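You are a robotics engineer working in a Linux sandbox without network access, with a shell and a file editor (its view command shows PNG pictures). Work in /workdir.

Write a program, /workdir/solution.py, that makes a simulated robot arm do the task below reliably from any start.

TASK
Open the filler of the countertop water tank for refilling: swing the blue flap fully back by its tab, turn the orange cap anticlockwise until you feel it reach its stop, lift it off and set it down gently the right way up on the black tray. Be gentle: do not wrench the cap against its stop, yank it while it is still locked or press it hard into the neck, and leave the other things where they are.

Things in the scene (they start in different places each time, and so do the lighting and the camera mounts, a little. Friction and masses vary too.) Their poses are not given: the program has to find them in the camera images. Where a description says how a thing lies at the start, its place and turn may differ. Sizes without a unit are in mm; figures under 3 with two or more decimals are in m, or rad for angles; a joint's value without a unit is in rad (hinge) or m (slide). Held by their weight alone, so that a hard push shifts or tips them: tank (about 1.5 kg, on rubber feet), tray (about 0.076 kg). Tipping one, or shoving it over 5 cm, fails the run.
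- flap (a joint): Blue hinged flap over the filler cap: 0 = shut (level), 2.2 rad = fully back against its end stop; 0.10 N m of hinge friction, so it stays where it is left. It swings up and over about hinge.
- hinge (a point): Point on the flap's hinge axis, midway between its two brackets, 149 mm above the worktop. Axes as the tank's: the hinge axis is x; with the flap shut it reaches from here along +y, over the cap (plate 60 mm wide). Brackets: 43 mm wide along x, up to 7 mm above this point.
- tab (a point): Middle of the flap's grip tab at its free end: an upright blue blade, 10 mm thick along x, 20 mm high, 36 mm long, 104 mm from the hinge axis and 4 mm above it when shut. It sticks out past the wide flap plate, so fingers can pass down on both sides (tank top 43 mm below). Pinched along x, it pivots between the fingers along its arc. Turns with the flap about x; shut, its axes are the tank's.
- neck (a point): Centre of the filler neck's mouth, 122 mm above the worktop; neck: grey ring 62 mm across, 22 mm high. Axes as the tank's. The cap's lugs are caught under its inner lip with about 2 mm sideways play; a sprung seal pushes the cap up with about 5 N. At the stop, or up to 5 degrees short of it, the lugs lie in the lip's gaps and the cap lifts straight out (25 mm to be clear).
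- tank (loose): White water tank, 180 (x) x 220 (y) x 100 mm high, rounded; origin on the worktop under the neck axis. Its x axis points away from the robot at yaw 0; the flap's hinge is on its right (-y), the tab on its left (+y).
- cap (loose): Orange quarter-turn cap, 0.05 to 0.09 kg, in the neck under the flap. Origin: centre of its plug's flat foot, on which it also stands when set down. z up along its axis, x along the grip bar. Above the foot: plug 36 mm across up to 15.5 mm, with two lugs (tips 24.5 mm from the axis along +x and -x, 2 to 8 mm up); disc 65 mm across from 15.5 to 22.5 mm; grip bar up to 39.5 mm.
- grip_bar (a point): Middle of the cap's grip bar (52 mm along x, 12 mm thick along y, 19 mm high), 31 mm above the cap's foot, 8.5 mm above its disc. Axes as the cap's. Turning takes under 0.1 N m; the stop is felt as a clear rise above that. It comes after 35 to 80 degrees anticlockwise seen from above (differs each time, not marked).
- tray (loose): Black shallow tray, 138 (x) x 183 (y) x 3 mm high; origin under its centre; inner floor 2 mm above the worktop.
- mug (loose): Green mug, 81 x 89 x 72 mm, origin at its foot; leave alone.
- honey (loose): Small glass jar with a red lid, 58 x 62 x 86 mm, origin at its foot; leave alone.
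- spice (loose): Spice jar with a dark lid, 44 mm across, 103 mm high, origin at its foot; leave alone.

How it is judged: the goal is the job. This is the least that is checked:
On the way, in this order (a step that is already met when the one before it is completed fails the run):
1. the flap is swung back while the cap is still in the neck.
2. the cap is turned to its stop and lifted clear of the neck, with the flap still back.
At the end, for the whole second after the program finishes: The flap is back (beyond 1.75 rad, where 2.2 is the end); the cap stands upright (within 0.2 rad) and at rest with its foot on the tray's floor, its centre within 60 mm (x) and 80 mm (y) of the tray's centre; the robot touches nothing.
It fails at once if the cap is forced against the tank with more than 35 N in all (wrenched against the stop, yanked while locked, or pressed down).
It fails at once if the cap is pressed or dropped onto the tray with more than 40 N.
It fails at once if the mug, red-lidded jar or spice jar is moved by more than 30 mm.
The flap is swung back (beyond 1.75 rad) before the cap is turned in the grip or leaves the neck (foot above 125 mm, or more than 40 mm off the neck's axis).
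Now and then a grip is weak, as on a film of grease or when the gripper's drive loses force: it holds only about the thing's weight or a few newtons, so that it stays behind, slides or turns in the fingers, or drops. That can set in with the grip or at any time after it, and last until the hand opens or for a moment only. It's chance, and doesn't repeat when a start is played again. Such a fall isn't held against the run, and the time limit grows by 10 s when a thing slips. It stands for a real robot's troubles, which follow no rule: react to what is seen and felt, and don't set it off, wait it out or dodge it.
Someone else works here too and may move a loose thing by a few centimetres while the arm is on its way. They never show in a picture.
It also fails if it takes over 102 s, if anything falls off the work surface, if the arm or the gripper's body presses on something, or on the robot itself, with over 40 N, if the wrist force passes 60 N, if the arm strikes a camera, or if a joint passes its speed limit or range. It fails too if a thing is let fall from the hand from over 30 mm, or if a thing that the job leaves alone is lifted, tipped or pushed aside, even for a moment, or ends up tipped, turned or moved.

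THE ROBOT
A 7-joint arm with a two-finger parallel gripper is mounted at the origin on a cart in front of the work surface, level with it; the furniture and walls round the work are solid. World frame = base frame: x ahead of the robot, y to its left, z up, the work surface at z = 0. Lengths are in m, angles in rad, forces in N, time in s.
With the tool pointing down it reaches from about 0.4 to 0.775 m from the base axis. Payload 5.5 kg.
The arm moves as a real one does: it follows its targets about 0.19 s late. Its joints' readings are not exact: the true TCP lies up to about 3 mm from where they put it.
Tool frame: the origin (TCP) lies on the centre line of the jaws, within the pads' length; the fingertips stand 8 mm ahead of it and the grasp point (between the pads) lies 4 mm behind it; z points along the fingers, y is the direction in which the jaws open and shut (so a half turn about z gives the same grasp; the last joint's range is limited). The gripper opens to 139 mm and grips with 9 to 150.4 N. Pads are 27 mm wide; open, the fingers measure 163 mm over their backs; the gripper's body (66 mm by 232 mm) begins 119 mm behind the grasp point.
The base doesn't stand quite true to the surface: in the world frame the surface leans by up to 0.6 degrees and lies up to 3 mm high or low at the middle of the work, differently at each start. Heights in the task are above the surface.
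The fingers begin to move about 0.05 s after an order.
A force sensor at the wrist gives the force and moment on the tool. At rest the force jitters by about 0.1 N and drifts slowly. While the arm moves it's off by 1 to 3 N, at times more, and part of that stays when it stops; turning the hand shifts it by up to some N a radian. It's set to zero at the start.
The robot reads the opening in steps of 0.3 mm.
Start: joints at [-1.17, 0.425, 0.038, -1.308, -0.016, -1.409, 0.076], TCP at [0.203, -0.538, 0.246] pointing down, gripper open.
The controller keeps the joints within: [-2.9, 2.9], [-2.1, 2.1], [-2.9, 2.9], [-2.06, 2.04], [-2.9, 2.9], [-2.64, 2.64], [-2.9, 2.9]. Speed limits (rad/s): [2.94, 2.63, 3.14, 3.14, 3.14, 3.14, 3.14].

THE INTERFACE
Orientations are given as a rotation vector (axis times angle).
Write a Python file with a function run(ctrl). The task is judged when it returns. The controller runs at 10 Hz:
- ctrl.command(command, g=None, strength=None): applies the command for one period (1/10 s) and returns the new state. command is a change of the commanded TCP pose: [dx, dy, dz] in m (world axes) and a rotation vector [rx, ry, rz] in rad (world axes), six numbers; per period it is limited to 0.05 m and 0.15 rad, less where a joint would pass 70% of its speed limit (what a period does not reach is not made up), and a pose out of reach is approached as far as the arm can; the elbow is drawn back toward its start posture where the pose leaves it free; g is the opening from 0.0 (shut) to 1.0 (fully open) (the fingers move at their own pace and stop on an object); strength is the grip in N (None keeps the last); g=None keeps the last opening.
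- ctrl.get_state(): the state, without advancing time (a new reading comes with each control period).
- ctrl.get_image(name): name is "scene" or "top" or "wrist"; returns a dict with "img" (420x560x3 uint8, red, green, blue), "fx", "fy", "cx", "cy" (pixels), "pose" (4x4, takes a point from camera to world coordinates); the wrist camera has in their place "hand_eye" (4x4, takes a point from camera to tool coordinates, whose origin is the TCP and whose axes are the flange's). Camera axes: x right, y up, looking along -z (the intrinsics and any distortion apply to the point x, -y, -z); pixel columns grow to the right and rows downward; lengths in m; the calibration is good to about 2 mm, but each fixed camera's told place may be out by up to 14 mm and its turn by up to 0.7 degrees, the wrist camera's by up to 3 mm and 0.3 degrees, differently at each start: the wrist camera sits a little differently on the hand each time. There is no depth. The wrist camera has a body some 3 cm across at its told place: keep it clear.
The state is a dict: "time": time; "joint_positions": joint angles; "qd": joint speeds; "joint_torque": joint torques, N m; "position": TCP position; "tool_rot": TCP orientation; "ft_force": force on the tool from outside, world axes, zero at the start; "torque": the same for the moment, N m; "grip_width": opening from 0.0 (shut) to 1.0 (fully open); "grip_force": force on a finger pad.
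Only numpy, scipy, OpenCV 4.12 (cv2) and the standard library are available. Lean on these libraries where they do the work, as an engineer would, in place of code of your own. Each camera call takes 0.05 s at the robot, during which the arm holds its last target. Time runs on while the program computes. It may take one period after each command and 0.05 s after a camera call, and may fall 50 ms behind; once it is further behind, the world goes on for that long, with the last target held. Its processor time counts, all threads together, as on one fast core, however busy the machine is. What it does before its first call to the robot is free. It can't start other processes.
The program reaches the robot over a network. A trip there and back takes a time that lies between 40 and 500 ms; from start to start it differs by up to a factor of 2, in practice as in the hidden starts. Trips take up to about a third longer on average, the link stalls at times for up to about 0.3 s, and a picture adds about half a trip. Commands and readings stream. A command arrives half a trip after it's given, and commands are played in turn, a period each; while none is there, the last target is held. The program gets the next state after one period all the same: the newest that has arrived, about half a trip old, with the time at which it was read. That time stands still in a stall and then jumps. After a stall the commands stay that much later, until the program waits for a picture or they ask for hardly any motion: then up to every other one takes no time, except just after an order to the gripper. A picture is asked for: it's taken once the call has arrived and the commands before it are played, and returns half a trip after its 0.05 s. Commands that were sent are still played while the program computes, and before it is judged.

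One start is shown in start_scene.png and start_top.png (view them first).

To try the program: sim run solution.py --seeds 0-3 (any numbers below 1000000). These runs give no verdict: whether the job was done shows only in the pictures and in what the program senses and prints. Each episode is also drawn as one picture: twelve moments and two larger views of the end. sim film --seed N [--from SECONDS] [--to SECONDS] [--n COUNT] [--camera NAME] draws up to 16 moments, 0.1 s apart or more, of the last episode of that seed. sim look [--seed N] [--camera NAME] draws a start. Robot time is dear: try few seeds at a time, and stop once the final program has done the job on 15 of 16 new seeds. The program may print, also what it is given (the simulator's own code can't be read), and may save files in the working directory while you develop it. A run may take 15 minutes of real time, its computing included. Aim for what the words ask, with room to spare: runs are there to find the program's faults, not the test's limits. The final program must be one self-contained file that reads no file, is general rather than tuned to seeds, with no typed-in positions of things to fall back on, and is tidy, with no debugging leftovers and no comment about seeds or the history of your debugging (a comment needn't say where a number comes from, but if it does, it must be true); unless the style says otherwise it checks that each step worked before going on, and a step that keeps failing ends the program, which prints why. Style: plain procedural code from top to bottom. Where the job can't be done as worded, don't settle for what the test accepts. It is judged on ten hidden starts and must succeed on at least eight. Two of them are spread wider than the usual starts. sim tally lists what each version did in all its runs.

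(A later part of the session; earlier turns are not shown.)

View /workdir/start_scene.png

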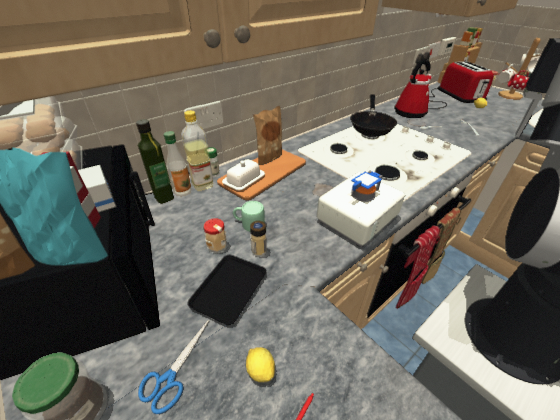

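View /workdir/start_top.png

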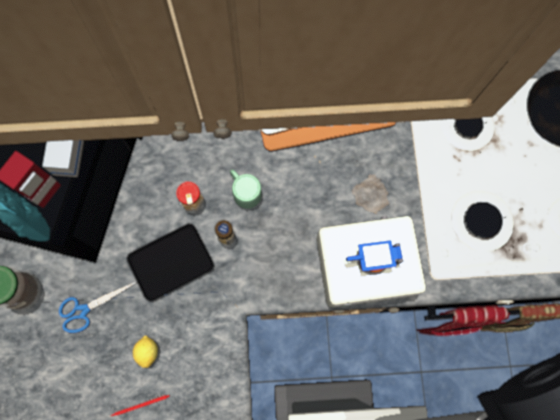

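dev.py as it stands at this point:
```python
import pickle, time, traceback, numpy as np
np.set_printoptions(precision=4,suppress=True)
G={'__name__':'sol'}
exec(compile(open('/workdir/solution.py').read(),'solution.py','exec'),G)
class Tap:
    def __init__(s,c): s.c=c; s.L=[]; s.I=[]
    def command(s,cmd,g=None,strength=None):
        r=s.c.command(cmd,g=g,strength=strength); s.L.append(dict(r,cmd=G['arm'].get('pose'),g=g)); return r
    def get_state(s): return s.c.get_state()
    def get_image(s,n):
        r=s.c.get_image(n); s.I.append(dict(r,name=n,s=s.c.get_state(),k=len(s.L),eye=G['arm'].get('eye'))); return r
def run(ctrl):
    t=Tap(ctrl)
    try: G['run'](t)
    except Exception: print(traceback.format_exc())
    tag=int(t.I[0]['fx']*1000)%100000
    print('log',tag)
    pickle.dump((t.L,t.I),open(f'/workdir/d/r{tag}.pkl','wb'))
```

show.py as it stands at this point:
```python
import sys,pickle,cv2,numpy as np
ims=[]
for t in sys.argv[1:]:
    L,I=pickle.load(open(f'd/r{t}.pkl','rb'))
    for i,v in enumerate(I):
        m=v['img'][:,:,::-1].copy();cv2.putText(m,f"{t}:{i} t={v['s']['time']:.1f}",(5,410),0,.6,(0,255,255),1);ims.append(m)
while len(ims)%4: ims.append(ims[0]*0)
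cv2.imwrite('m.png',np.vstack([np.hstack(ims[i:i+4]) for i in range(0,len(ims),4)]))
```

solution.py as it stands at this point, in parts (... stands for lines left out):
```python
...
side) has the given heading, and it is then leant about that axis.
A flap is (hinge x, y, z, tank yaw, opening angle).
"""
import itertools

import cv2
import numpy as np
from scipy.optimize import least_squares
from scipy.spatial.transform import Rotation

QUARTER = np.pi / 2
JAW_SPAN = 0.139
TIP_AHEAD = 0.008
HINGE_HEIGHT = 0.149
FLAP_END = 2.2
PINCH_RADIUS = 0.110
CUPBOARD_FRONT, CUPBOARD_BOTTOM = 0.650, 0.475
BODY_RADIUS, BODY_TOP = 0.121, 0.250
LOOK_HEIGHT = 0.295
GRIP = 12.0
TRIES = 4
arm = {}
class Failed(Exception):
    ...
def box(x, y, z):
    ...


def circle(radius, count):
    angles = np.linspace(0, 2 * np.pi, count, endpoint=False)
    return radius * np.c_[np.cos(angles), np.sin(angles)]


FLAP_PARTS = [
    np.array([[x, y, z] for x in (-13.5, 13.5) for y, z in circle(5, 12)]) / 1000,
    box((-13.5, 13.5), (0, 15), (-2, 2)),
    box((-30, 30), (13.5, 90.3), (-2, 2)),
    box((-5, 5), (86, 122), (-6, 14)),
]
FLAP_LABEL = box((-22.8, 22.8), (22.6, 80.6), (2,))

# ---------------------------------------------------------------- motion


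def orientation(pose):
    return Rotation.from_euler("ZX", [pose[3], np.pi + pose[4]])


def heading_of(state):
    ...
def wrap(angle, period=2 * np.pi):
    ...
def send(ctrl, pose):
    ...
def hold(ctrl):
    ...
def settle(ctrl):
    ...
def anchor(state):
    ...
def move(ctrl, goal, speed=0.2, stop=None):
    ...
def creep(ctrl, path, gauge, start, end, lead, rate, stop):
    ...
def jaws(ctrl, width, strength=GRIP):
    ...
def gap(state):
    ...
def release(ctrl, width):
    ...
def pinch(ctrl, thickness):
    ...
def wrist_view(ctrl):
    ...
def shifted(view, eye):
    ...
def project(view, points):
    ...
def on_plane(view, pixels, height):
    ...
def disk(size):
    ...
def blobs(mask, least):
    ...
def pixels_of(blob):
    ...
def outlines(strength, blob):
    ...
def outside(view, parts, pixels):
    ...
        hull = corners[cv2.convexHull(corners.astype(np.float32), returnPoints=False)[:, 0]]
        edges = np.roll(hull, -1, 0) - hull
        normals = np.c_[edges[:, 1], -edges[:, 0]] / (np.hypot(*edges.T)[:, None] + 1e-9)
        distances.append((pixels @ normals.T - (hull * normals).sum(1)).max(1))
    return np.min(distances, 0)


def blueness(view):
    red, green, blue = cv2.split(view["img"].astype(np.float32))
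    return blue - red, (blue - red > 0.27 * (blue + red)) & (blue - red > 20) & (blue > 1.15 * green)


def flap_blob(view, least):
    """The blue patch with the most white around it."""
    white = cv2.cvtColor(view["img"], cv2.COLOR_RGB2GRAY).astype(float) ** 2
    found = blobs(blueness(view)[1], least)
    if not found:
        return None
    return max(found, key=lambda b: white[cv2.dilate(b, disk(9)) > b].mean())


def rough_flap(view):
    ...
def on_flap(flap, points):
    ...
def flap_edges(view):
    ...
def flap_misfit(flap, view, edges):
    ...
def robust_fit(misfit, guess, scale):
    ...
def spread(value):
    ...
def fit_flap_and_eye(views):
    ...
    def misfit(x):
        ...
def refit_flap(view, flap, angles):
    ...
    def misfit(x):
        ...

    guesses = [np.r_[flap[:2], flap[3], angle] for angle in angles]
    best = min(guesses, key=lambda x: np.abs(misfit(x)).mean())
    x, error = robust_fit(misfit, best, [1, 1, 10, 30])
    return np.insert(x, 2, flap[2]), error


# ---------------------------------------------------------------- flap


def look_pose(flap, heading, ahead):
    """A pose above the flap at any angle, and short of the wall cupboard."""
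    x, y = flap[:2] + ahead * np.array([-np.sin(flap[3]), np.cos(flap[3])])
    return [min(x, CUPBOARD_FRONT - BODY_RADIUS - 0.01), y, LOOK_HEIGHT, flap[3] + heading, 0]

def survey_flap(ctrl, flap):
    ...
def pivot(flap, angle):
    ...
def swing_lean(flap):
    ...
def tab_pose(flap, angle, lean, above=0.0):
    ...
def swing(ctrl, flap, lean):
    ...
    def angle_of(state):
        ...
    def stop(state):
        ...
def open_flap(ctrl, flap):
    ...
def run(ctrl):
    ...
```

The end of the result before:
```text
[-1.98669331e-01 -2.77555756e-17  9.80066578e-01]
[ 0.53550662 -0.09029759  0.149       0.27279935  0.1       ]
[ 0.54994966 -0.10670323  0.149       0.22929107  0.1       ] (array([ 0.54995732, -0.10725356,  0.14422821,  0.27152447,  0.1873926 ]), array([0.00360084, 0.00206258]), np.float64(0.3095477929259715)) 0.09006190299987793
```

```bash
cd /workdir; sim run dev.py --seeds 1 | tee out.txt; python3 show.py $(awk '/log [0-9]/{print $2}' out.txt)
```

View /workdir/m.png

```text
seed 1: ran (55.09 s)
  peaks (forces smoothed over 0.04 s; joint_speed as a share of its limit): {'wrist_N': 22.61, 'joint_speed': 0.4}
  printed:
    survey [ 0.5497 -0.1065  0.143   0.2714  0.2015] [0.003  0.0019] 0.2226385141501197
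    hover [ 0.5508 -0.1066  0.143   0.275   0.2123] 0.3092132367178593 0.0015017152273692422 0.15712688241508535
    sw 16.0 0.21 0.0 [0. 0. 0.] 12.4 11.6
    sw 16.1 0.21 0.0 [ 0.1 -0.1 -0.1] 12.4 11.6
    sw 16.2 0.21 0.1 [ 0.1 -0.  -0.1] 12.4 11.6
    sw 16.3 0.21 2.5 [ 0.9 -2.2 -3. ] 12.4 11.6
    sw 16.4 0.23 4.0 [ 1.3 -1.5 -4.5] 12.4 11.2
    sw 16.5 0.27 4.0 [ 1.  -1.3 -4.6] 12.4 11.9
    sw 16.6 0.33 3.8 [-0.  -0.8 -4.4] 12.4 12.0
    sw 16.7 0.39 3.0 [-0.8 -0.1 -3.3] 12.4 12.0
    sw 16.8 0.44 3.1 [-0.6  1.2 -2.9] 12.4 12.0
    sw 16.9 0.49 3.6 [-0.2  2.  -3. ] 12.4 11.9
    sw 16.9 0.55 2.6 [-0.6  3.  -1.2] 12.4 11.9
    sw 17.1 0.61 3.7 [-0.2  4.4 -1.4] 12.4 13.2
    sw 17.2 0.67 3.4 [-0.   4.3 -1. ] 12.4 12.1
    sw 17.3 0.72 3.1 [-0.8  2.6 -1.8] 12.4 11.9
    sw 17.4 0.78 3.3 [-0.2  1.2 -3.4] 12.4 11.9
    sw 17.4 0.83 3.1 [ 0.1 -0.1 -4.7] 12.4 12.0
    sw 17.6 0.89 3.6 [ 0.6 -1.8 -7.9] 12.4 12.1
    sw 17.7 0.94 3.3 [-0.3 -0.8 -6.7] 12.4 12.0
    sw 17.8 0.99 3.2 [-0.7  1.1 -4.3] 12.4 12.0
    sw 17.9 1.04 2.8 [-0.6  2.2 -1.7] 12.4 12.0
    sw 18.0 1.10 3.2 [-1.7  3.2 -0.8] 12.4 12.0
    sw 18.1 1.15 3.0 [-1.7  3.8  1.2] 12.4 11.9
    sw 18.2 1.21 2.9 [-2.3  3.8  2. ] 12.4 11.9
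    sw 18.3 1.26 2.6 [-1.9  3.7  3. ] 12.4 11.9
    sw 18.4 1.32 2.4 [-2.6  3.4  3.5] 12.4 12.0
    sw 18.4 1.37 3.1 [-3.   4.   4.4] 12.4 12.0
    sw 18.6 1.43 2.5 [-3.2  3.2  5.2] 12.4 11.9
    sw 18.6 1.48 2.7 [-3.   3.2  5.6] 12.7 12.0
    sw 18.8 1.54 2.3 [-3.3  2.6  6.8] 12.7 12.1
    sw 18.9 1.60 2.6 [-3.2  2.4  6.9] 12.7 12.0
    sw 19.0 1.65 2.4 [-3.1  1.9  6.6] 12.4 12.0
    sw 19.1 1.71 2.5 [-3.5  1.6  6.6] 12.4 12.2
    sw 19.2 1.77 2.1 [-3.9  0.8  6.6] 12.4 12.1
    sw 19.2 1.82 2.3 [-2.   0.5  7.6] 12.4 12.2
    sw 19.4 1.87 2.3 [-0.6 -0.1  8.2] 12.4 12.2
    sw 19.5 1.92 2.2 [-0.5 -0.8  8.4] 12.4 12.3
    sw 19.6 1.96 2.1 [-0.4 -1.   7.9] 12.4 12.3
    sw 19.7 1.99 2.7 [-1.2 -0.8  8.3] 12.4 12.3
    sw 19.8 2.01 2.5 [-0.6 -1.2  8.3] 12.4 12.4
    sw 19.9 2.04 2.6 [-1.1 -1.3  8.4] 12.4 12.4
    sw 20.0 2.06 2.9 [-1.4 -1.4  8.9] 12.7 12.5
    sw 20.1 2.07 3.1 [-2.2 -1.6  9.4] 12.7 12.5
    sw 20.1 2.08 3.2 [-1.9 -1.6  9.4] 12.7 12.6
    sw 20.3 2.10 3.1 [-1.7 -1.7  9.2] 12.7 12.5
    sw 20.4 2.10 3.2 [-1.8 -1.7  9.2] 12.7 12.6
    sw 20.5 2.11 2.6 [-1.7 -1.7  8. ] 12.7 12.5
    sw 20.6 2.12 3.2 [-2.2 -1.7  8.9] 12.7 12.6
    sw 20.7 2.13 2.6 [-2.4 -2.   8.1] 12.7 12.5
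    sw 20.8 2.14 3.2 [-2.5 -1.5  8.3] 12.7 12.6
    sw 20.9 2.15 2.5 [-2.6 -1.9  7.4] 12.7 12.5
    sw 21.0 2.16 3.1 [-2.6 -1.3  7.4] 12.7 12.5
    sw 21.1 2.17 2.8 [-2.8 -1.6  7.3] 12.7 12.4
    sw 21.2 2.18 2.9 [-2.8 -1.1  6.6] 12.7 12.5
    sw 21.2 2.19 2.8 [-3.1 -1.6  7.1] 12.7 12.5
    sw 21.4 2.20 2.6 [-3.4 -0.7  5.4] 12.7 12.0
    sw 21.5 2.21 3.3 [-3.5 -0.8  6.6] 12.7 12.1
    sw 21.6 2.22 3.0 [-3.2 -0.9  6.2] 12.7 12.0
    sw 21.6 2.23 3.1 [-3.1 -1.   6.4] 12.7 12.1
    sw 21.8 2.24 3.1 [-3.2 -1.2  6.4] 12.7 12.0
    sw 21.9 2.25 3.3 [-3.3 -1.1  6.7] 12.7 12.1
    sw 22.0 2.26 2.8 [-3.4 -1.3  6. ] 12.7 12.0
    sw 22.1 2.27 9.8 [-3.9  1.4 13.6] 12.7 12.5
    after [ 0.5571 -0.1192  0.143   0.1877  1.9871] 4.6572161183695036
    hover [ 0.5497 -0.104   0.143   0.2585  2.2027] 1.101269511013723 0.013106755668062702 0.16453224474807834
    hover [ 0.5493 -0.1041  0.143   0.2655  2.2004] 0.6431270750811826 0.00031159540971409134 0.15388500498602853
    sw 31.3 2.20 0.0 [0. 0. 0.] 12.7 11.7
    sw 31.4 2.20 0.1 [-0.   0.1 -0.1] 12.7 11.7
    sw 31.5 2.20 1.1 [-0.7  0.7  0.8] 12.7 11.7
    sw 31.6 2.21 6.6 [-2.8  0.8  9.9] 12.7 12.1
    after [ 0.5557 -0.1607  0.143  -0.0403  1.4122] 5.419798271008865
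    hover [ 0.558  -0.1416  0.143  -0.0744  1.6342] 4.761848100613787 0.005293130630787637 0.12282198933689946
    hover [ 0.5592 -0.1455  0.143   0.0653  1.6041] 4.797071545471897 0.002607726524882831 0.13869187027680807
    after [ 0.5531 -0.1519  0.143  -0.4458  1.3263] 4.179848985916009
    hover [ 0.55   -0.1497  0.143  -0.7573  1.3017] 5.722186336883567 0.004631471797005723 0.22934657551662174
    after [ 0.5504 -0.1468  0.143  -0.5498  1.3983] 3.271888119721166
    Traceback (most recent call last):
      File "/workdir/dev.py", line 14, in run
        try: G['run'](t)
             ~~~~~~~~^^^
      File "solution.py", line 405, in run
        flap = open_flap(ctrl, flap)
      File "solution.py", line 397, in open_flap
        raise Failed("the flap does not stay back")
    sol.Failed: the flap does not stay back
    
    log 82045
seed 1 drawn, picture: /workdir/pics/film_3_1.png
1 run
```

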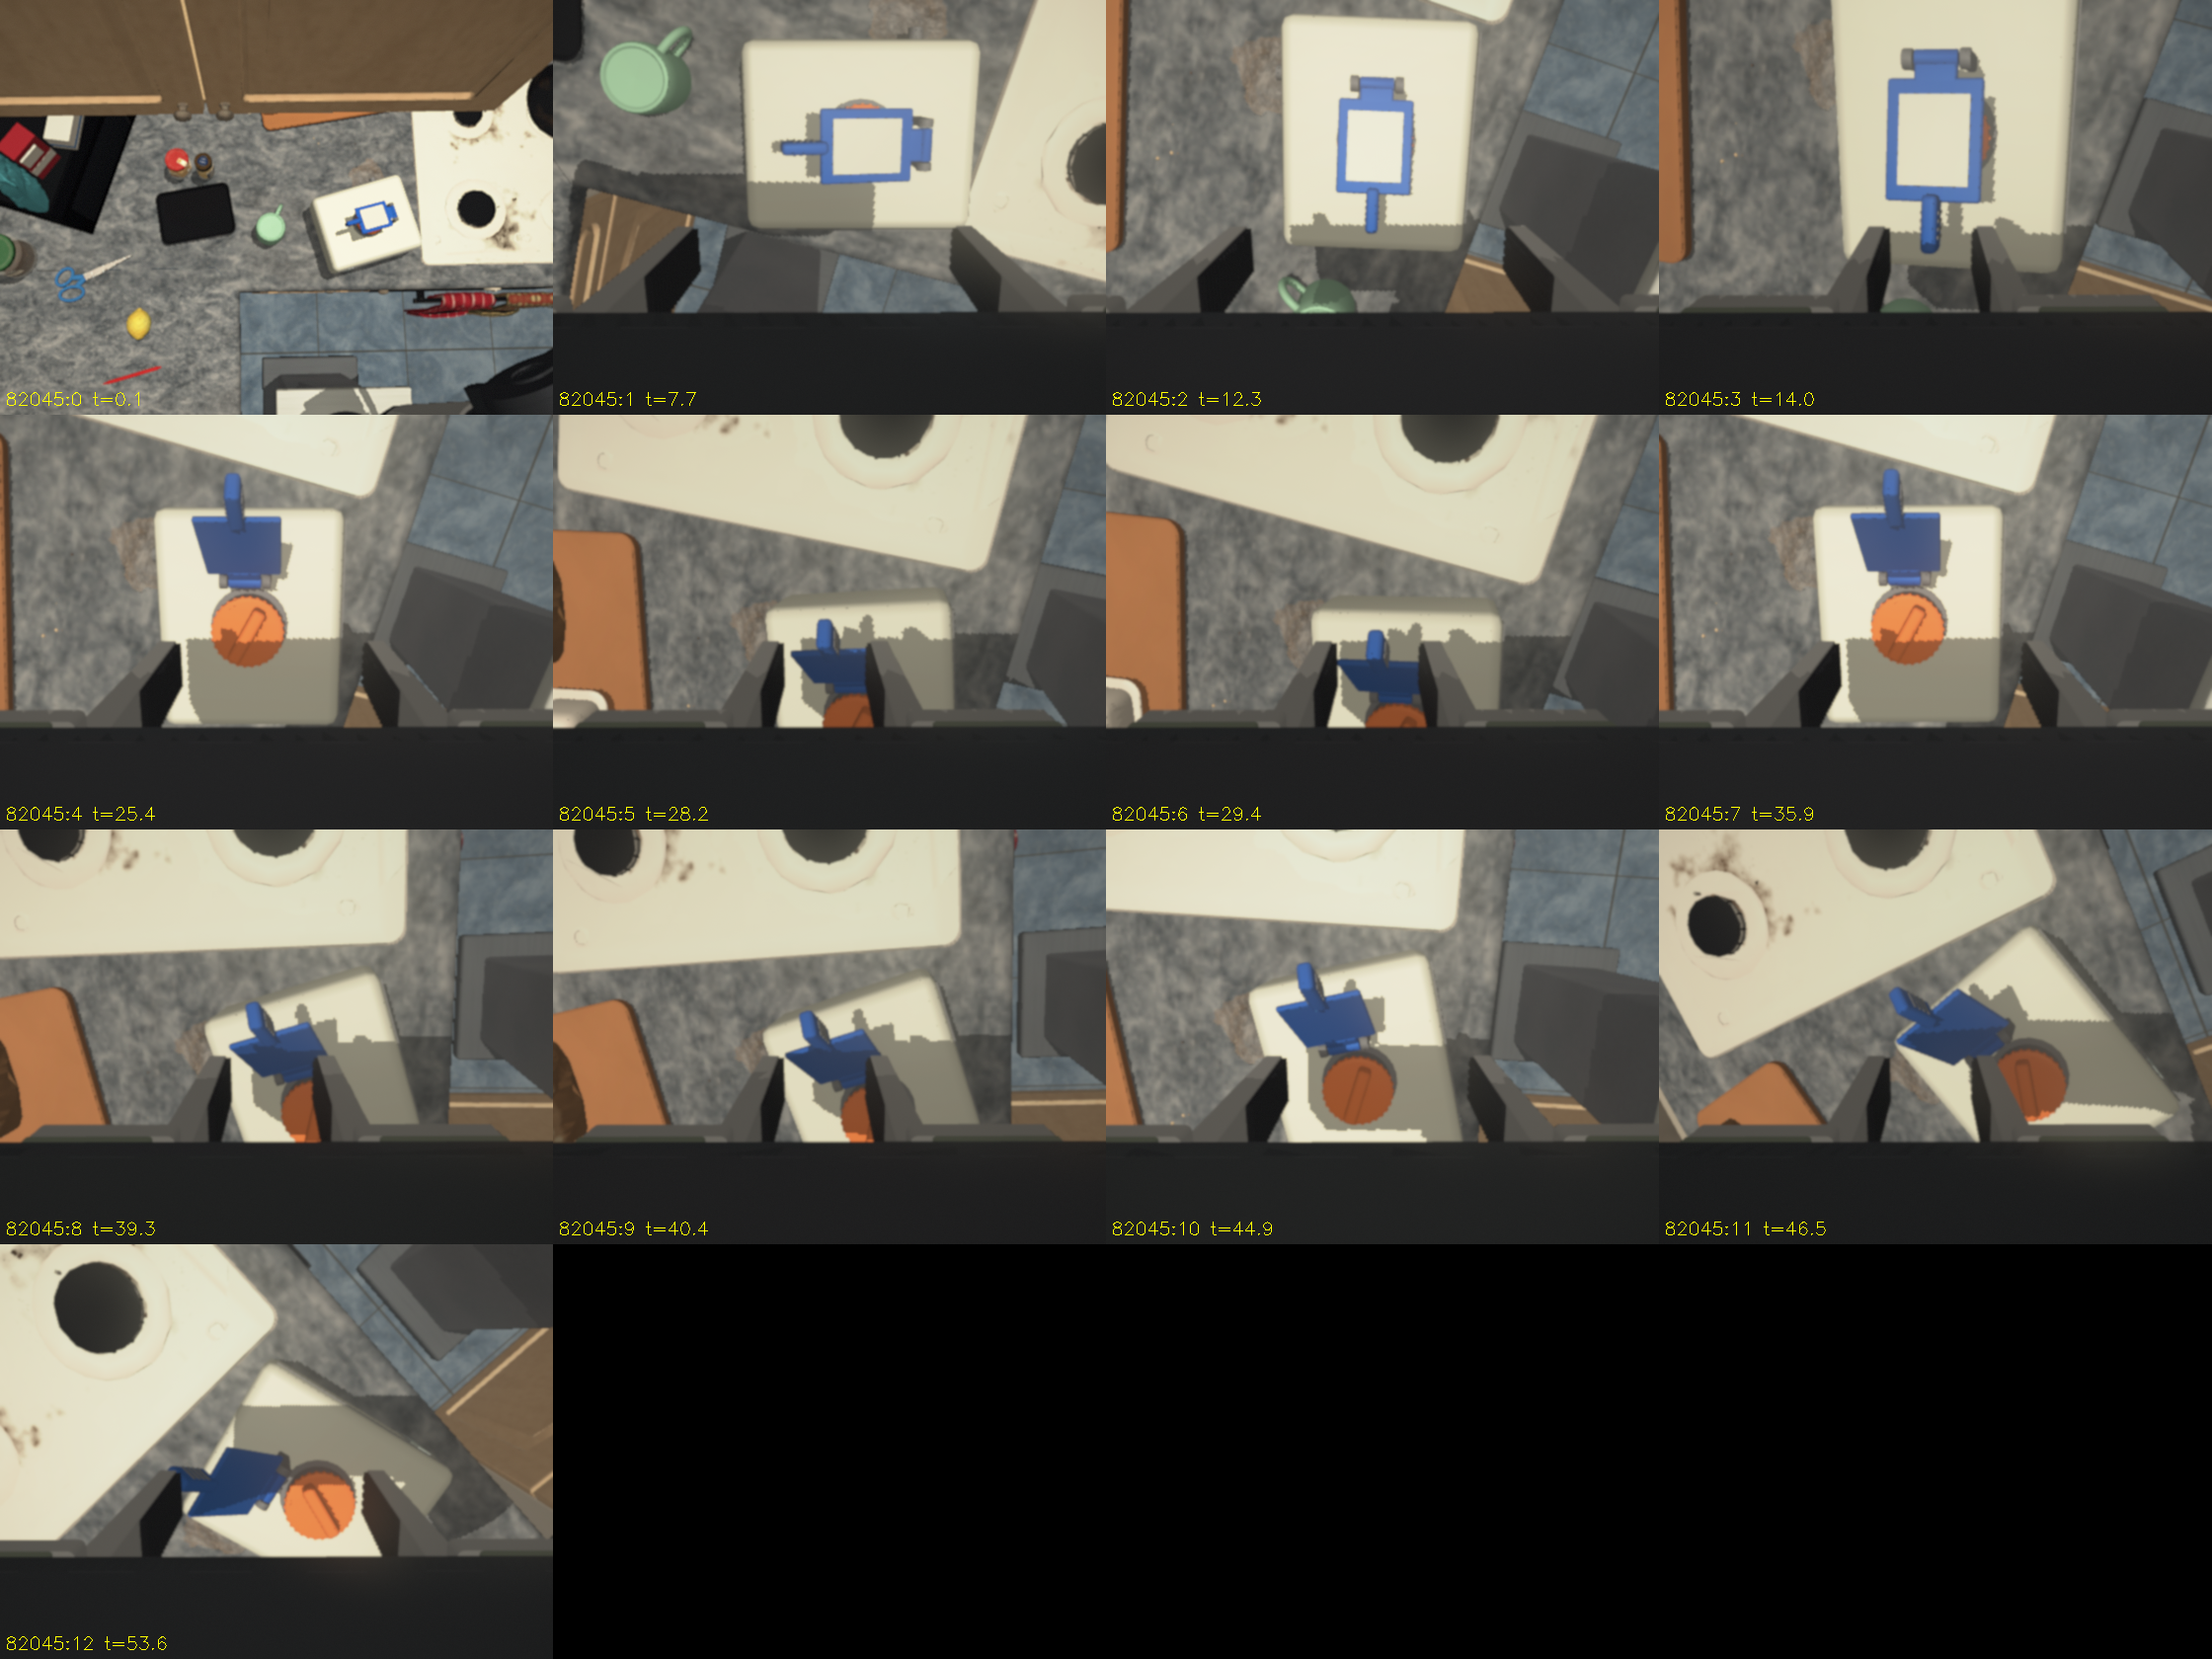

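```bash
cd /workdir; cat > lib.py <<'E'
from solution import *
import pickle,time
np.set_printoptions(precision=4,suppress=True,linewidth=160)
def load(t):
    L,I=pickle.load(open(f'd/r{t}.pkl','rb'));V=[]
    for v in I:
        if v['name']=='wrist':
            s=L[min(v['k'],len(L)-1)];T=np.eye(4);T[:3,:3]=Rotation.from_rotvec(s['tool_rot']).as_matrix();T[:3,3]=s['position']
            v=shifted(dict(v,tool=T),v['eye'])
        V.append(v)
    return L,V
def draw(v,parts,pts,size=(600,800),k=4):
    im=cv2.resize(v['img'],None,fx=k,fy=k,interpolation=cv2.INTER_CUBIC)
    for p in parts: cv2.polylines(im,[cv2.convexHull((project(v,p)*k+(k-1)/2).round().astype('i4'))],1,(0,255,0))
    for e in pts:
      for p in e: cv2.circle(im,tuple((p*k+(k-1)/2).round().astype(int)),1,(255,0,0))
    return cv2.getRectSubPix(im,size,tuple(map(float,pts[0].mean(0)*k)))[:,:,::-1]
E
cat > t4.py <<'E'
from lib import *
L,V=load(82045)
for s in L[25:120:3]: print(round(s['time'],2),s['position']-s['cmd'][:3],(Rotation.from_rotvec(s['tool_rot'])*orientation(s['cmd']).inv()).as_rotvec(),abs(s['qd']).max().round(4))
f=np.array([0.5508,-0.1066,0.143,0.275,2.2])
o=[]
for i in (4,6,10):
    e=flap_edges(V[i]);print([len(x) for x in e])
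    im=draw(V[i],[on_flap(f,p) for p in FLAP_PARTS],e,(650,1100));o.append(im)
cv2.imwrite('m.png',np.hstack(o))
E
python3 t4.py
```

View /workdir/m.png

```text
2.73 [-0.0017 -0.0027  0.0005] [ 0.0005 -0.0026 -0.0081] 0.158
3.03 [-0.0001 -0.0016  0.0009] [-0.0012 -0.002  -0.0014] 0.1275
3.33 [ 0.     -0.0007  0.0007] [-0.0001 -0.0014 -0.0003] 0.1154
3.62 [ 0.0001 -0.0004  0.0006] [ 0.0002 -0.0013 -0.0001] 0.1033
3.92 [ 0.0001 -0.0004  0.0006] [ 0.0003 -0.0013 -0.0001] 0.0936
4.23 [ 0.0001 -0.0004  0.0006] [ 0.0003 -0.0013 -0.    ] 0.0831
4.53 [ 0.0001 -0.0004  0.0006] [ 0.0003 -0.0013 -0.0001] 0.0739
4.83 [ 0.0001 -0.0004  0.0006] [ 0.0003 -0.0013 -0.    ] 0.0674
5.13 [ 0.0001 -0.0004  0.0006] [ 0.0003 -0.0013 -0.    ] 0.0593
5.43 [ 0.0001 -0.0004  0.0006] [ 0.0003 -0.0013 -0.    ] 0.054
5.72 [ 0.0001 -0.0004  0.0006] [ 0.0003 -0.0013 -0.    ] 0.0478
6.03 [ 0.0001 -0.0004  0.0006] [ 0.0002 -0.0013 -0.    ] 0.0425
6.33 [ 0.0001 -0.0004  0.0006] [ 0.0003 -0.0013 -0.    ] 0.0393
6.63 [ 0.0001 -0.0004  0.0006] [ 0.0003 -0.0013 -0.    ] 0.0344
6.93 [ 0.0001 -0.0004  0.0006] [ 0.0002 -0.0013 -0.    ] 0.0302
7.23 [ 0.0001 -0.0004  0.0006] [ 0.0003 -0.0013 -0.    ] 0.0271
7.53 [ 0.0001 -0.0004  0.0006] [ 0.0002 -0.0013 -0.    ] 0.0249
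8.01 [-0.0011 -0.001   0.0006] [ 0.0002 -0.0013  0.0519] 0.0403
8.31 [-0.0044 -0.0026  0.0001] [ 0.     -0.0002  0.2003] 0.5811
8.61 [-0.0066 -0.0038  0.0001] [ 0.0001 -0.0001  0.2996] 1.0486
8.9 [-0.0074 -0.0041 -0.    ] [0.0001 0.0001 0.3365] 1.2404
9.2 [-0.0063 -0.0035 -0.0002] [0.0001 0.0003 0.2885] 1.1597
9.51 [-0.0034 -0.0017 -0.0003] [-0.      0.0006  0.1575] 0.7902
9.81 [-0.0005 -0.0002 -0.0004] [-0.0002  0.0007  0.0208] 0.2036
10.11 [ 0.0004  0.0005 -0.0004] [0.0003 0.0006 0.0016] 0.0452
10.41 [-0.0001  0.      0.0001] [ 0.0001  0.0003 -0.0001] 0.0398
10.71 [-0.0004 -0.     -0.    ] [ 0.     0.001 -0.   ] 0.0361
11.0 [-0.0001  0.      0.    ] [ 0.      0.0003 -0.    ] 0.0324
11.31 [-0.  0.  0.] [-0.      0.0001  0.    ] 0.0286
11.61 [-0.  0. -0.] [ 0.  0. -0.] 0.0252
11.9 [-0. -0.  0.] [-0.  0.  0.] 0.0228
12.38 [-0. -0.  0.] [ 0. -0. -0.] 0.0075
[218, 46]
[110]
[129]
```

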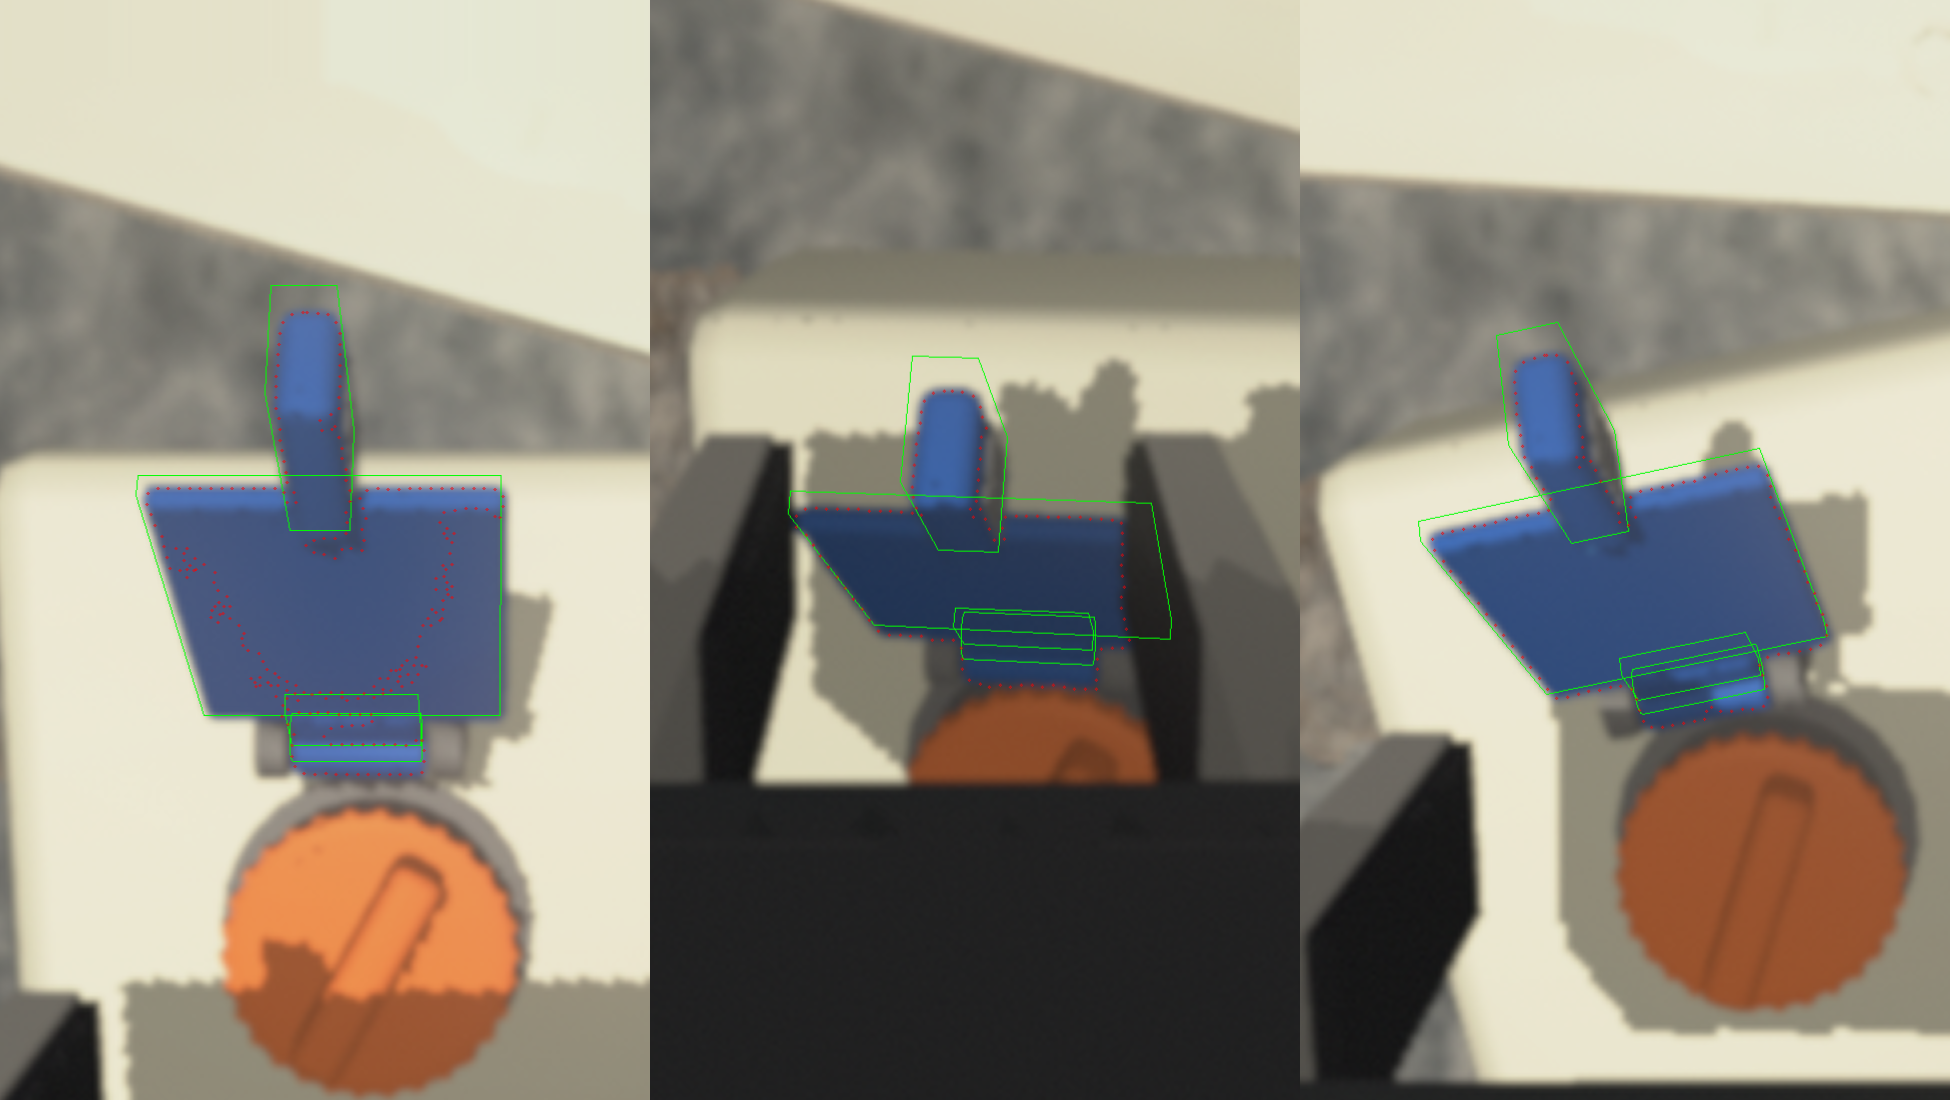

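```bash
cd /workdir; python3 - <<'E'
s=open('solution.py').read()
a=s.index('def blueness');b=s.index('def flap_blob')
s=s[:a]+'''def channels(view):
    """Red, green and blue, balanced so that the picture's brighter part is neutral."""
    image = view["img"].astype(np.float32)
    white = np.percentile(image[::4, ::4], 80, axis=(0, 1))
    return cv2.split(image * np.float32(white.mean() / white))


def blueness(view):
    red, green, blue = channels(view)
    return blue - red, (blue - red > 0.2 * (blue + red)) & (blue - red > 15) & (blue > 1.15 * green)


def orangeness(view):
    red, green, blue = channels(view)
    hue = (green - blue) / np.maximum(red - blue, 1)
    return red - blue, (red - blue > 0.27 * (red + blue)) & (red - blue > 30) & (hue > 0.2) & (hue < 0.65)


'''+s[b:]
open('solution.py','w').write(s)
E
cat > t5.py <<'E'
from lib import *
L,V=load(82045)
idx=[1,2,3,4,7,10,12];E=[flap_edges(V[i]) for i in idx];print([[len(x) for x in e] for e in E])
def parts(g):
    return [np.array([[x, y, z] for x in (-13.5, 13.5) for y, z in circle(g[0], 12)]) / 1000,
    box((-13.5, 13.5), (0, 15), (g[1], g[2])),
    box((-30, 30), (g[3], g[4]), (g[1], g[2])),
    np.vstack([box((-g[10], g[10]), (86, 122-g[5]), (-6, 14)),box((-g[10], g[10]), (86, 122), (-6+g[5], 14-g[5]))])],box((-g[6], g[6]), (g[7], g[8]), (g[2],))
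g0=np.array([5,-2,2,13.5,90.3,2,22.8,22.6,80.6,.3,5])
def fl(x,i): return np.r_[x[:4],x[4] if i<4 else x[5]]
def res(x):
    P,lab=parts(x[8:]);r=[]
    for i,e in zip(idx,E):
        v=shifted(V[i],x[6:8]);f=fl(x,i)
        r.append(outside(v,[on_flap(f,p) for p in P],e[0])+.3)
        if len(e)>1:r.append(outside(v,[on_flap(f,lab)],e[1])-.3)
    return np.concatenate(r+[spread(a) for a in (x[8:]-g0)*.5])
x=np.r_[.55,-.105,.145,.275,.2,2.2,.003,.002,g0]
for k in range(3):x,e=robust_fit(res,x,[1,1,1,10,30,30,1,1]+[1000]*11)
print(x,e)
cv2.imwrite('m.png',np.hstack([draw(shifted(V[i],x[6:8]),[on_flap(fl(x,i),p) for p in parts(x[8:])[0]],E[idx.index(i)],(500,900)) for i in (2,3,4,10)]))
for i in (4,7,10,12):
    v=shifted(V[i],x[6:8]);st,m=orangeness(v);c=project(v,on_flap(np.r_[x[:4],0],[[0,.05,-.02]]))[0]
    b=min(blobs(m,500),key=lambda b:np.linalg.norm(pixels_of(b).mean(0)-c));e=outlines(st,b)[0]
    D=np.array([[a,b,z] for a,b in circle(32.5,32) for z in (-7,0)])/1000
    p,err=robust_fit(lambda p:outside(v,[D+p],e)+.3,on_flap(np.r_[x[:4],0],[0,.05,-.02]),[1,1,1])
    print(p,err,Rotation.from_euler('Z',-x[3]).apply(p-x[:3]))
    p,err=robust_fit(lambda p:outside(v,[D+np.r_[p,x[2]-.02]],e)+.3,p[:2],[1,1])
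    print('   ',p,err,Rotation.from_euler('Z',-x[3]).apply(np.r_[p,0]-x[:3]))
E
python3 t5.py
```

View /workdir/m.png

```text
[[162, 93], [167, 95], [242, 124], [144], [146], [123], [134]]
[ 0.5491 -0.1048  0.1479  0.2741  0.1997  2.2136  0.0022  0.0022  5.7707  0.1164  1.4055 11.8318 88.0055  6.036  22.5735 21.0498 78.5194  0.3     3.8553] 0.31006889400007936
[ 0.5352 -0.0574  0.1331] 0.3765971748812376 [-0.0005  0.0494 -0.0148]
    [ 0.5352 -0.0559] 0.473706323541694 [-0.0002  0.0508 -0.1479]
[ 0.5352 -0.0575  0.1331] 0.373671281235368 [-0.0005  0.0494 -0.0148]
    [ 0.5352 -0.0561] 0.5200014418985035 [-0.0002  0.0507 -0.1479]
[ 0.535  -0.0568  0.1319] 0.34049743905349034 [-0.0005  0.0501 -0.016 ]
    [ 0.5352 -0.0553] 0.4068484993419588 [ 0.      0.0515 -0.1479]
[ 0.5347 -0.0569  0.1318] 0.356592830261593 [-0.0009  0.0501 -0.0161]
    [ 0.5355 -0.0555] 0.45045228780361696 [ 0.0003  0.0512 -0.1479]
```

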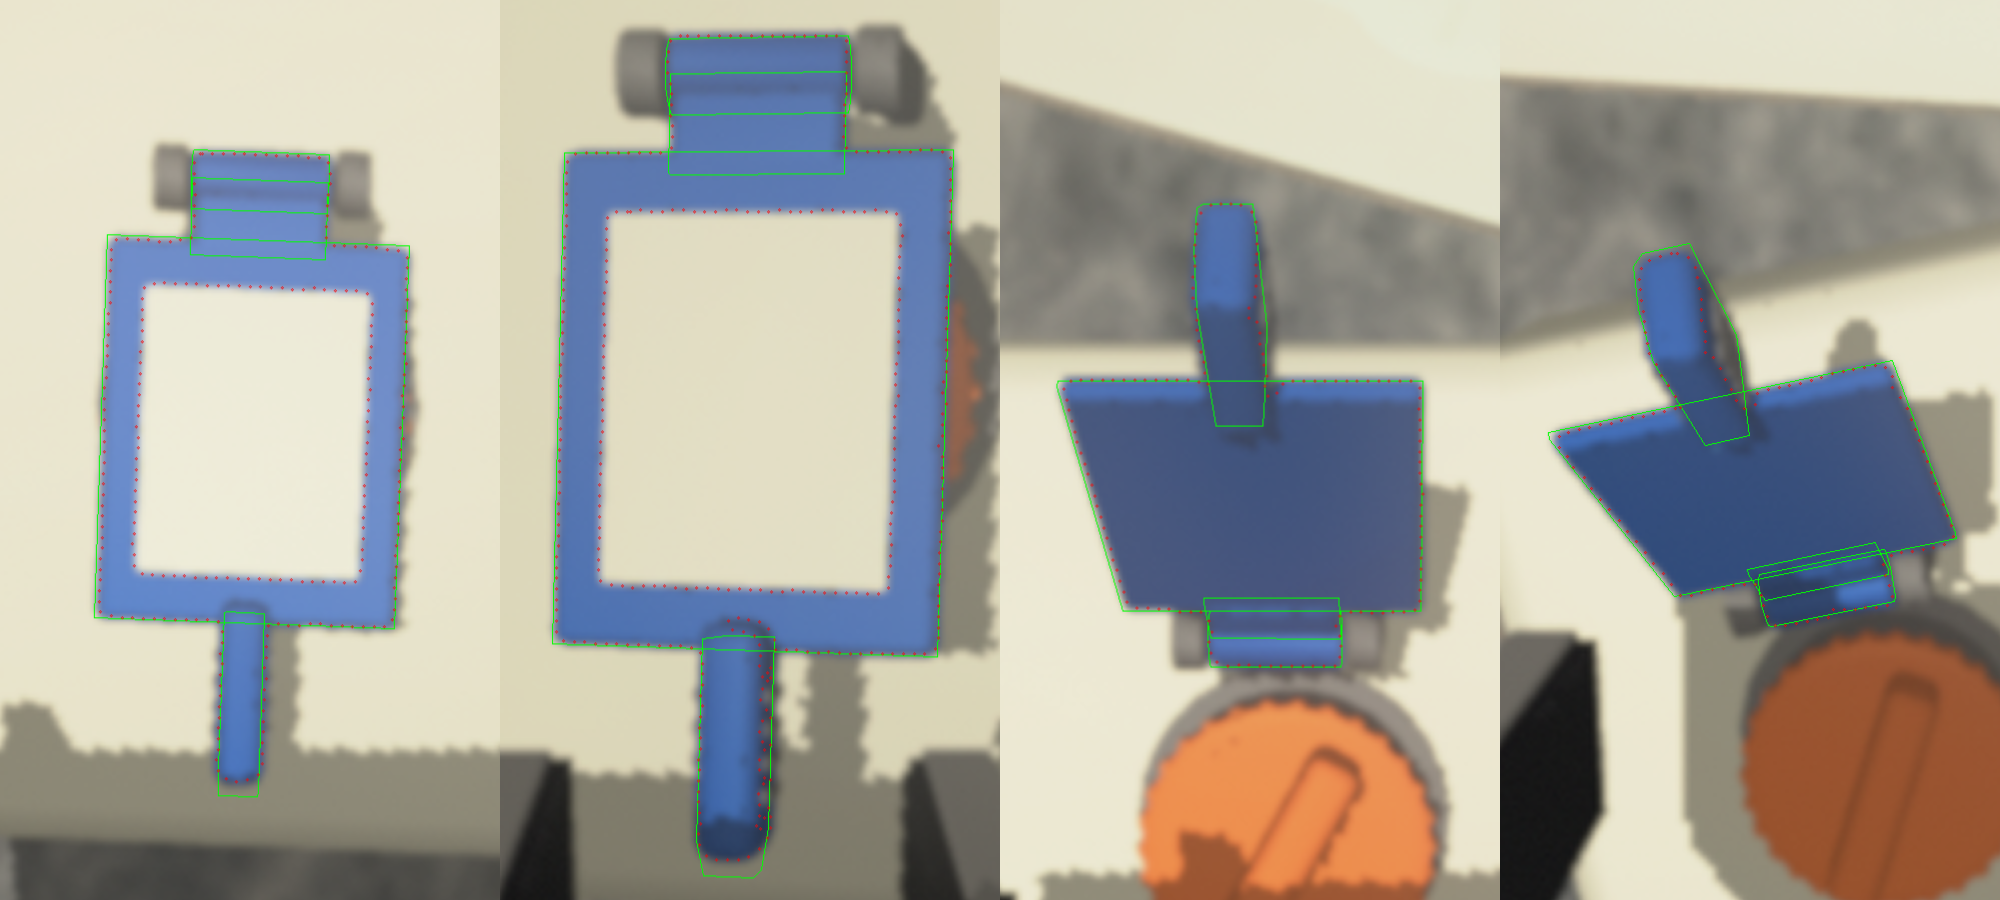

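```bash
cd /workdir; python3 - <<'E'
s=open('solution.py').read()
a=s.index('FLAP_PARTS = [');b=s.index('# ------')
s=s[:a]+'''FLAP_PARTS = [
    np.array([[x, y, z] for x in (-13.5, 13.5) for y, z in circle(5.8, 12)]) / 1000,
    box((-13.5, 13.5), (0, 15), (-1.5, 1.5)),
    box((-30, 30), (12, 88), (-1.5, 1.5)),
    np.vstack([box((-4, 4), (86, 117), (-6, 13)), box((-4, 4), (86, 120), (-3, 10))]),
]
FLAP_LABEL = box((-22.6, 22.6), (21, 78.7), (1.5,))
CAP_DISC = np.array([[x, y, z] for x, y in circle(32.8, 32) for z in (15.5, 22.5)]) / 1000

'''+s[b:]
s=s.replace('''# ---------------------------------------------------------------- flap
''','''def from_above(view, image, centre, half, step):
    """A plan of the level plane through centre: rows along x, columns along y."""
    ticks = np.arange(-half, half + step / 2, step)
    grid = np.stack(np.meshgrid(ticks, ticks, [0], indexing="ij"), -1)[:, :, 0] + centre
    pixels = project(view, grid.reshape(-1, 3)).astype(np.float32).reshape(len(ticks), -1, 2)
    return cv2.remap(image, pixels, None, cv2.INTER_LINEAR), grid


def bar_direction(view, foot):
    """The grip bar's heading, from the thin dark lines along both its long edges."""
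    shade = np.log(view["img"][:, :, :2].astype(np.float32).sum(2) + 10)
    plan, _ = from_above(view, shade, foot + [0, 0, 0.037], 0.03, 0.0005)
    angles = np.radians(np.arange(0, 180, 1.5))
    scores = []
    for angle in angles:
        turn = cv2.getRotationMatrix2D((60, 60), np.degrees(-angle), 1)
        strip = cv2.warpAffine(plan, turn, plan.shape)[18:103, 36:85]
        slope = np.abs(np.median(strip[:, 2:] - strip[:, :-2], axis=0))
        scores.append(np.sqrt(slope[4:19].sum() * slope[-19:-4].sum()))
    scores = gaussian_filter1d(scores, 1.5, mode="wrap")
    return angles[scores.argmax()], scores.max() / np.median(scores)


def find_cap(view, near, reach):
    """The upright cap nearest to the foot position near: foot, bar heading and misfit."""
    strength, mask = orangeness(view)
    disc_height = near[2] + 0.0225
    size = np.pi * (0.0325 * view["fx"] / np.linalg.norm(view["pose"][:3, 3] - near)) ** 2
    found = [b for b in blobs(cv2.morphologyEx(mask.astype(np.uint8), cv2.MORPH_CLOSE, disk(5)), 0.4 * size)
             if b.sum() < 1.8 * size]
    middles = [on_plane(view, pixels_of(b).mean(0), disc_height)[0, :2] for b in found]
    distances = [np.linalg.norm(middle - near[:2]) for middle in middles]
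    if not found or min(distances) > reach:
        return None
    nearest = np.argmin(distances)
    edge = outlines(strength, found[nearest])[0]
    xy, error = robust_fit(lambda xy: outside(view, [CAP_DISC + np.r_[xy, near[2]]], edge) + 0.3,
                           middles[nearest], [1, 1])
    foot = np.r_[xy, near[2]]
    return foot, bar_direction(view, foot), error


# ---------------------------------------------------------------- flap
''')
s=s.replace("from scipy.optimize","from scipy.ndimage import gaussian_filter1d\nfrom scipy.optimize")
open('solution.py','w').write(s)
E
cat > t6.py <<'E'
from lib import *
L,V=load(82045)
f,eye,e=fit_flap_and_eye([V[1],V[2]]);print(f,eye,e)
print(refit_flap(shifted(V[3],eye),f,[f[4]]))
for i in (4,6,7,10,12):
    t=time.time();v=shifted(V[i],eye);print(i,refit_flap(v,f,np.linspace(0,2.2,23)),time.time()-t)
    t=time.time();print('    ',find_cap(v,on_flap(np.r_[f[:4],0],[0,.05,-.0425]),.05),time.time()-t)
E
python3 t6.py
```

```text
[ 0.549  -0.1048  0.1468  0.272   0.1926] [0.0025 0.002 ] 0.21758511185508383
(array([ 0.5497, -0.1051,  0.1468,  0.2712,  0.1931]), np.float64(0.3093265213715711))
4 (array([ 0.5495, -0.1056,  0.1468,  0.2782,  2.2083]), np.float64(0.3564037788910639)) 0.03142285346984863
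     (array([ 0.5355, -0.0558,  0.1043]), (np.float64(1.335176877775662), np.float32(12.246816)), np.float64(0.3647622860449246)) 0.03313279151916504
6 (array([ 0.5494, -0.1049,  0.1468,  0.2737,  2.2132]), np.float64(0.987322069023594)) 0.03835344314575195
     None 0.00693964958190918
7 (array([ 0.5495, -0.1057,  0.1468,  0.2788,  2.2085]), np.float64(0.39744793942304285)) 0.03470754623413086
     (array([ 0.5355, -0.0559,  0.1043]), (np.float64(1.335176877775662), np.float32(15.200211)), np.float64(0.35408524520728973)) 0.033876895904541016
10 (array([ 0.5497, -0.1052,  0.1468,  0.2715,  2.2042]), np.float64(0.4623782488867903)) 0.03306388854980469
     (array([ 0.5355, -0.0551,  0.1043]), (np.float64(1.335176877775662), np.float32(44.048256)), np.float64(0.32755422668707296)) 0.03300595283508301
12 (array([ 0.5497, -0.1057,  0.1468,  0.2647,  2.2002]), np.float64(0.6621410080624628)) 0.032621145248413086
     (array([ 0.5357, -0.0555,  0.1043]), (np.float64(1.335176877775662), np.float32(164.6661)), np.float64(0.3630723286264299)) 0.03229188919067383
```

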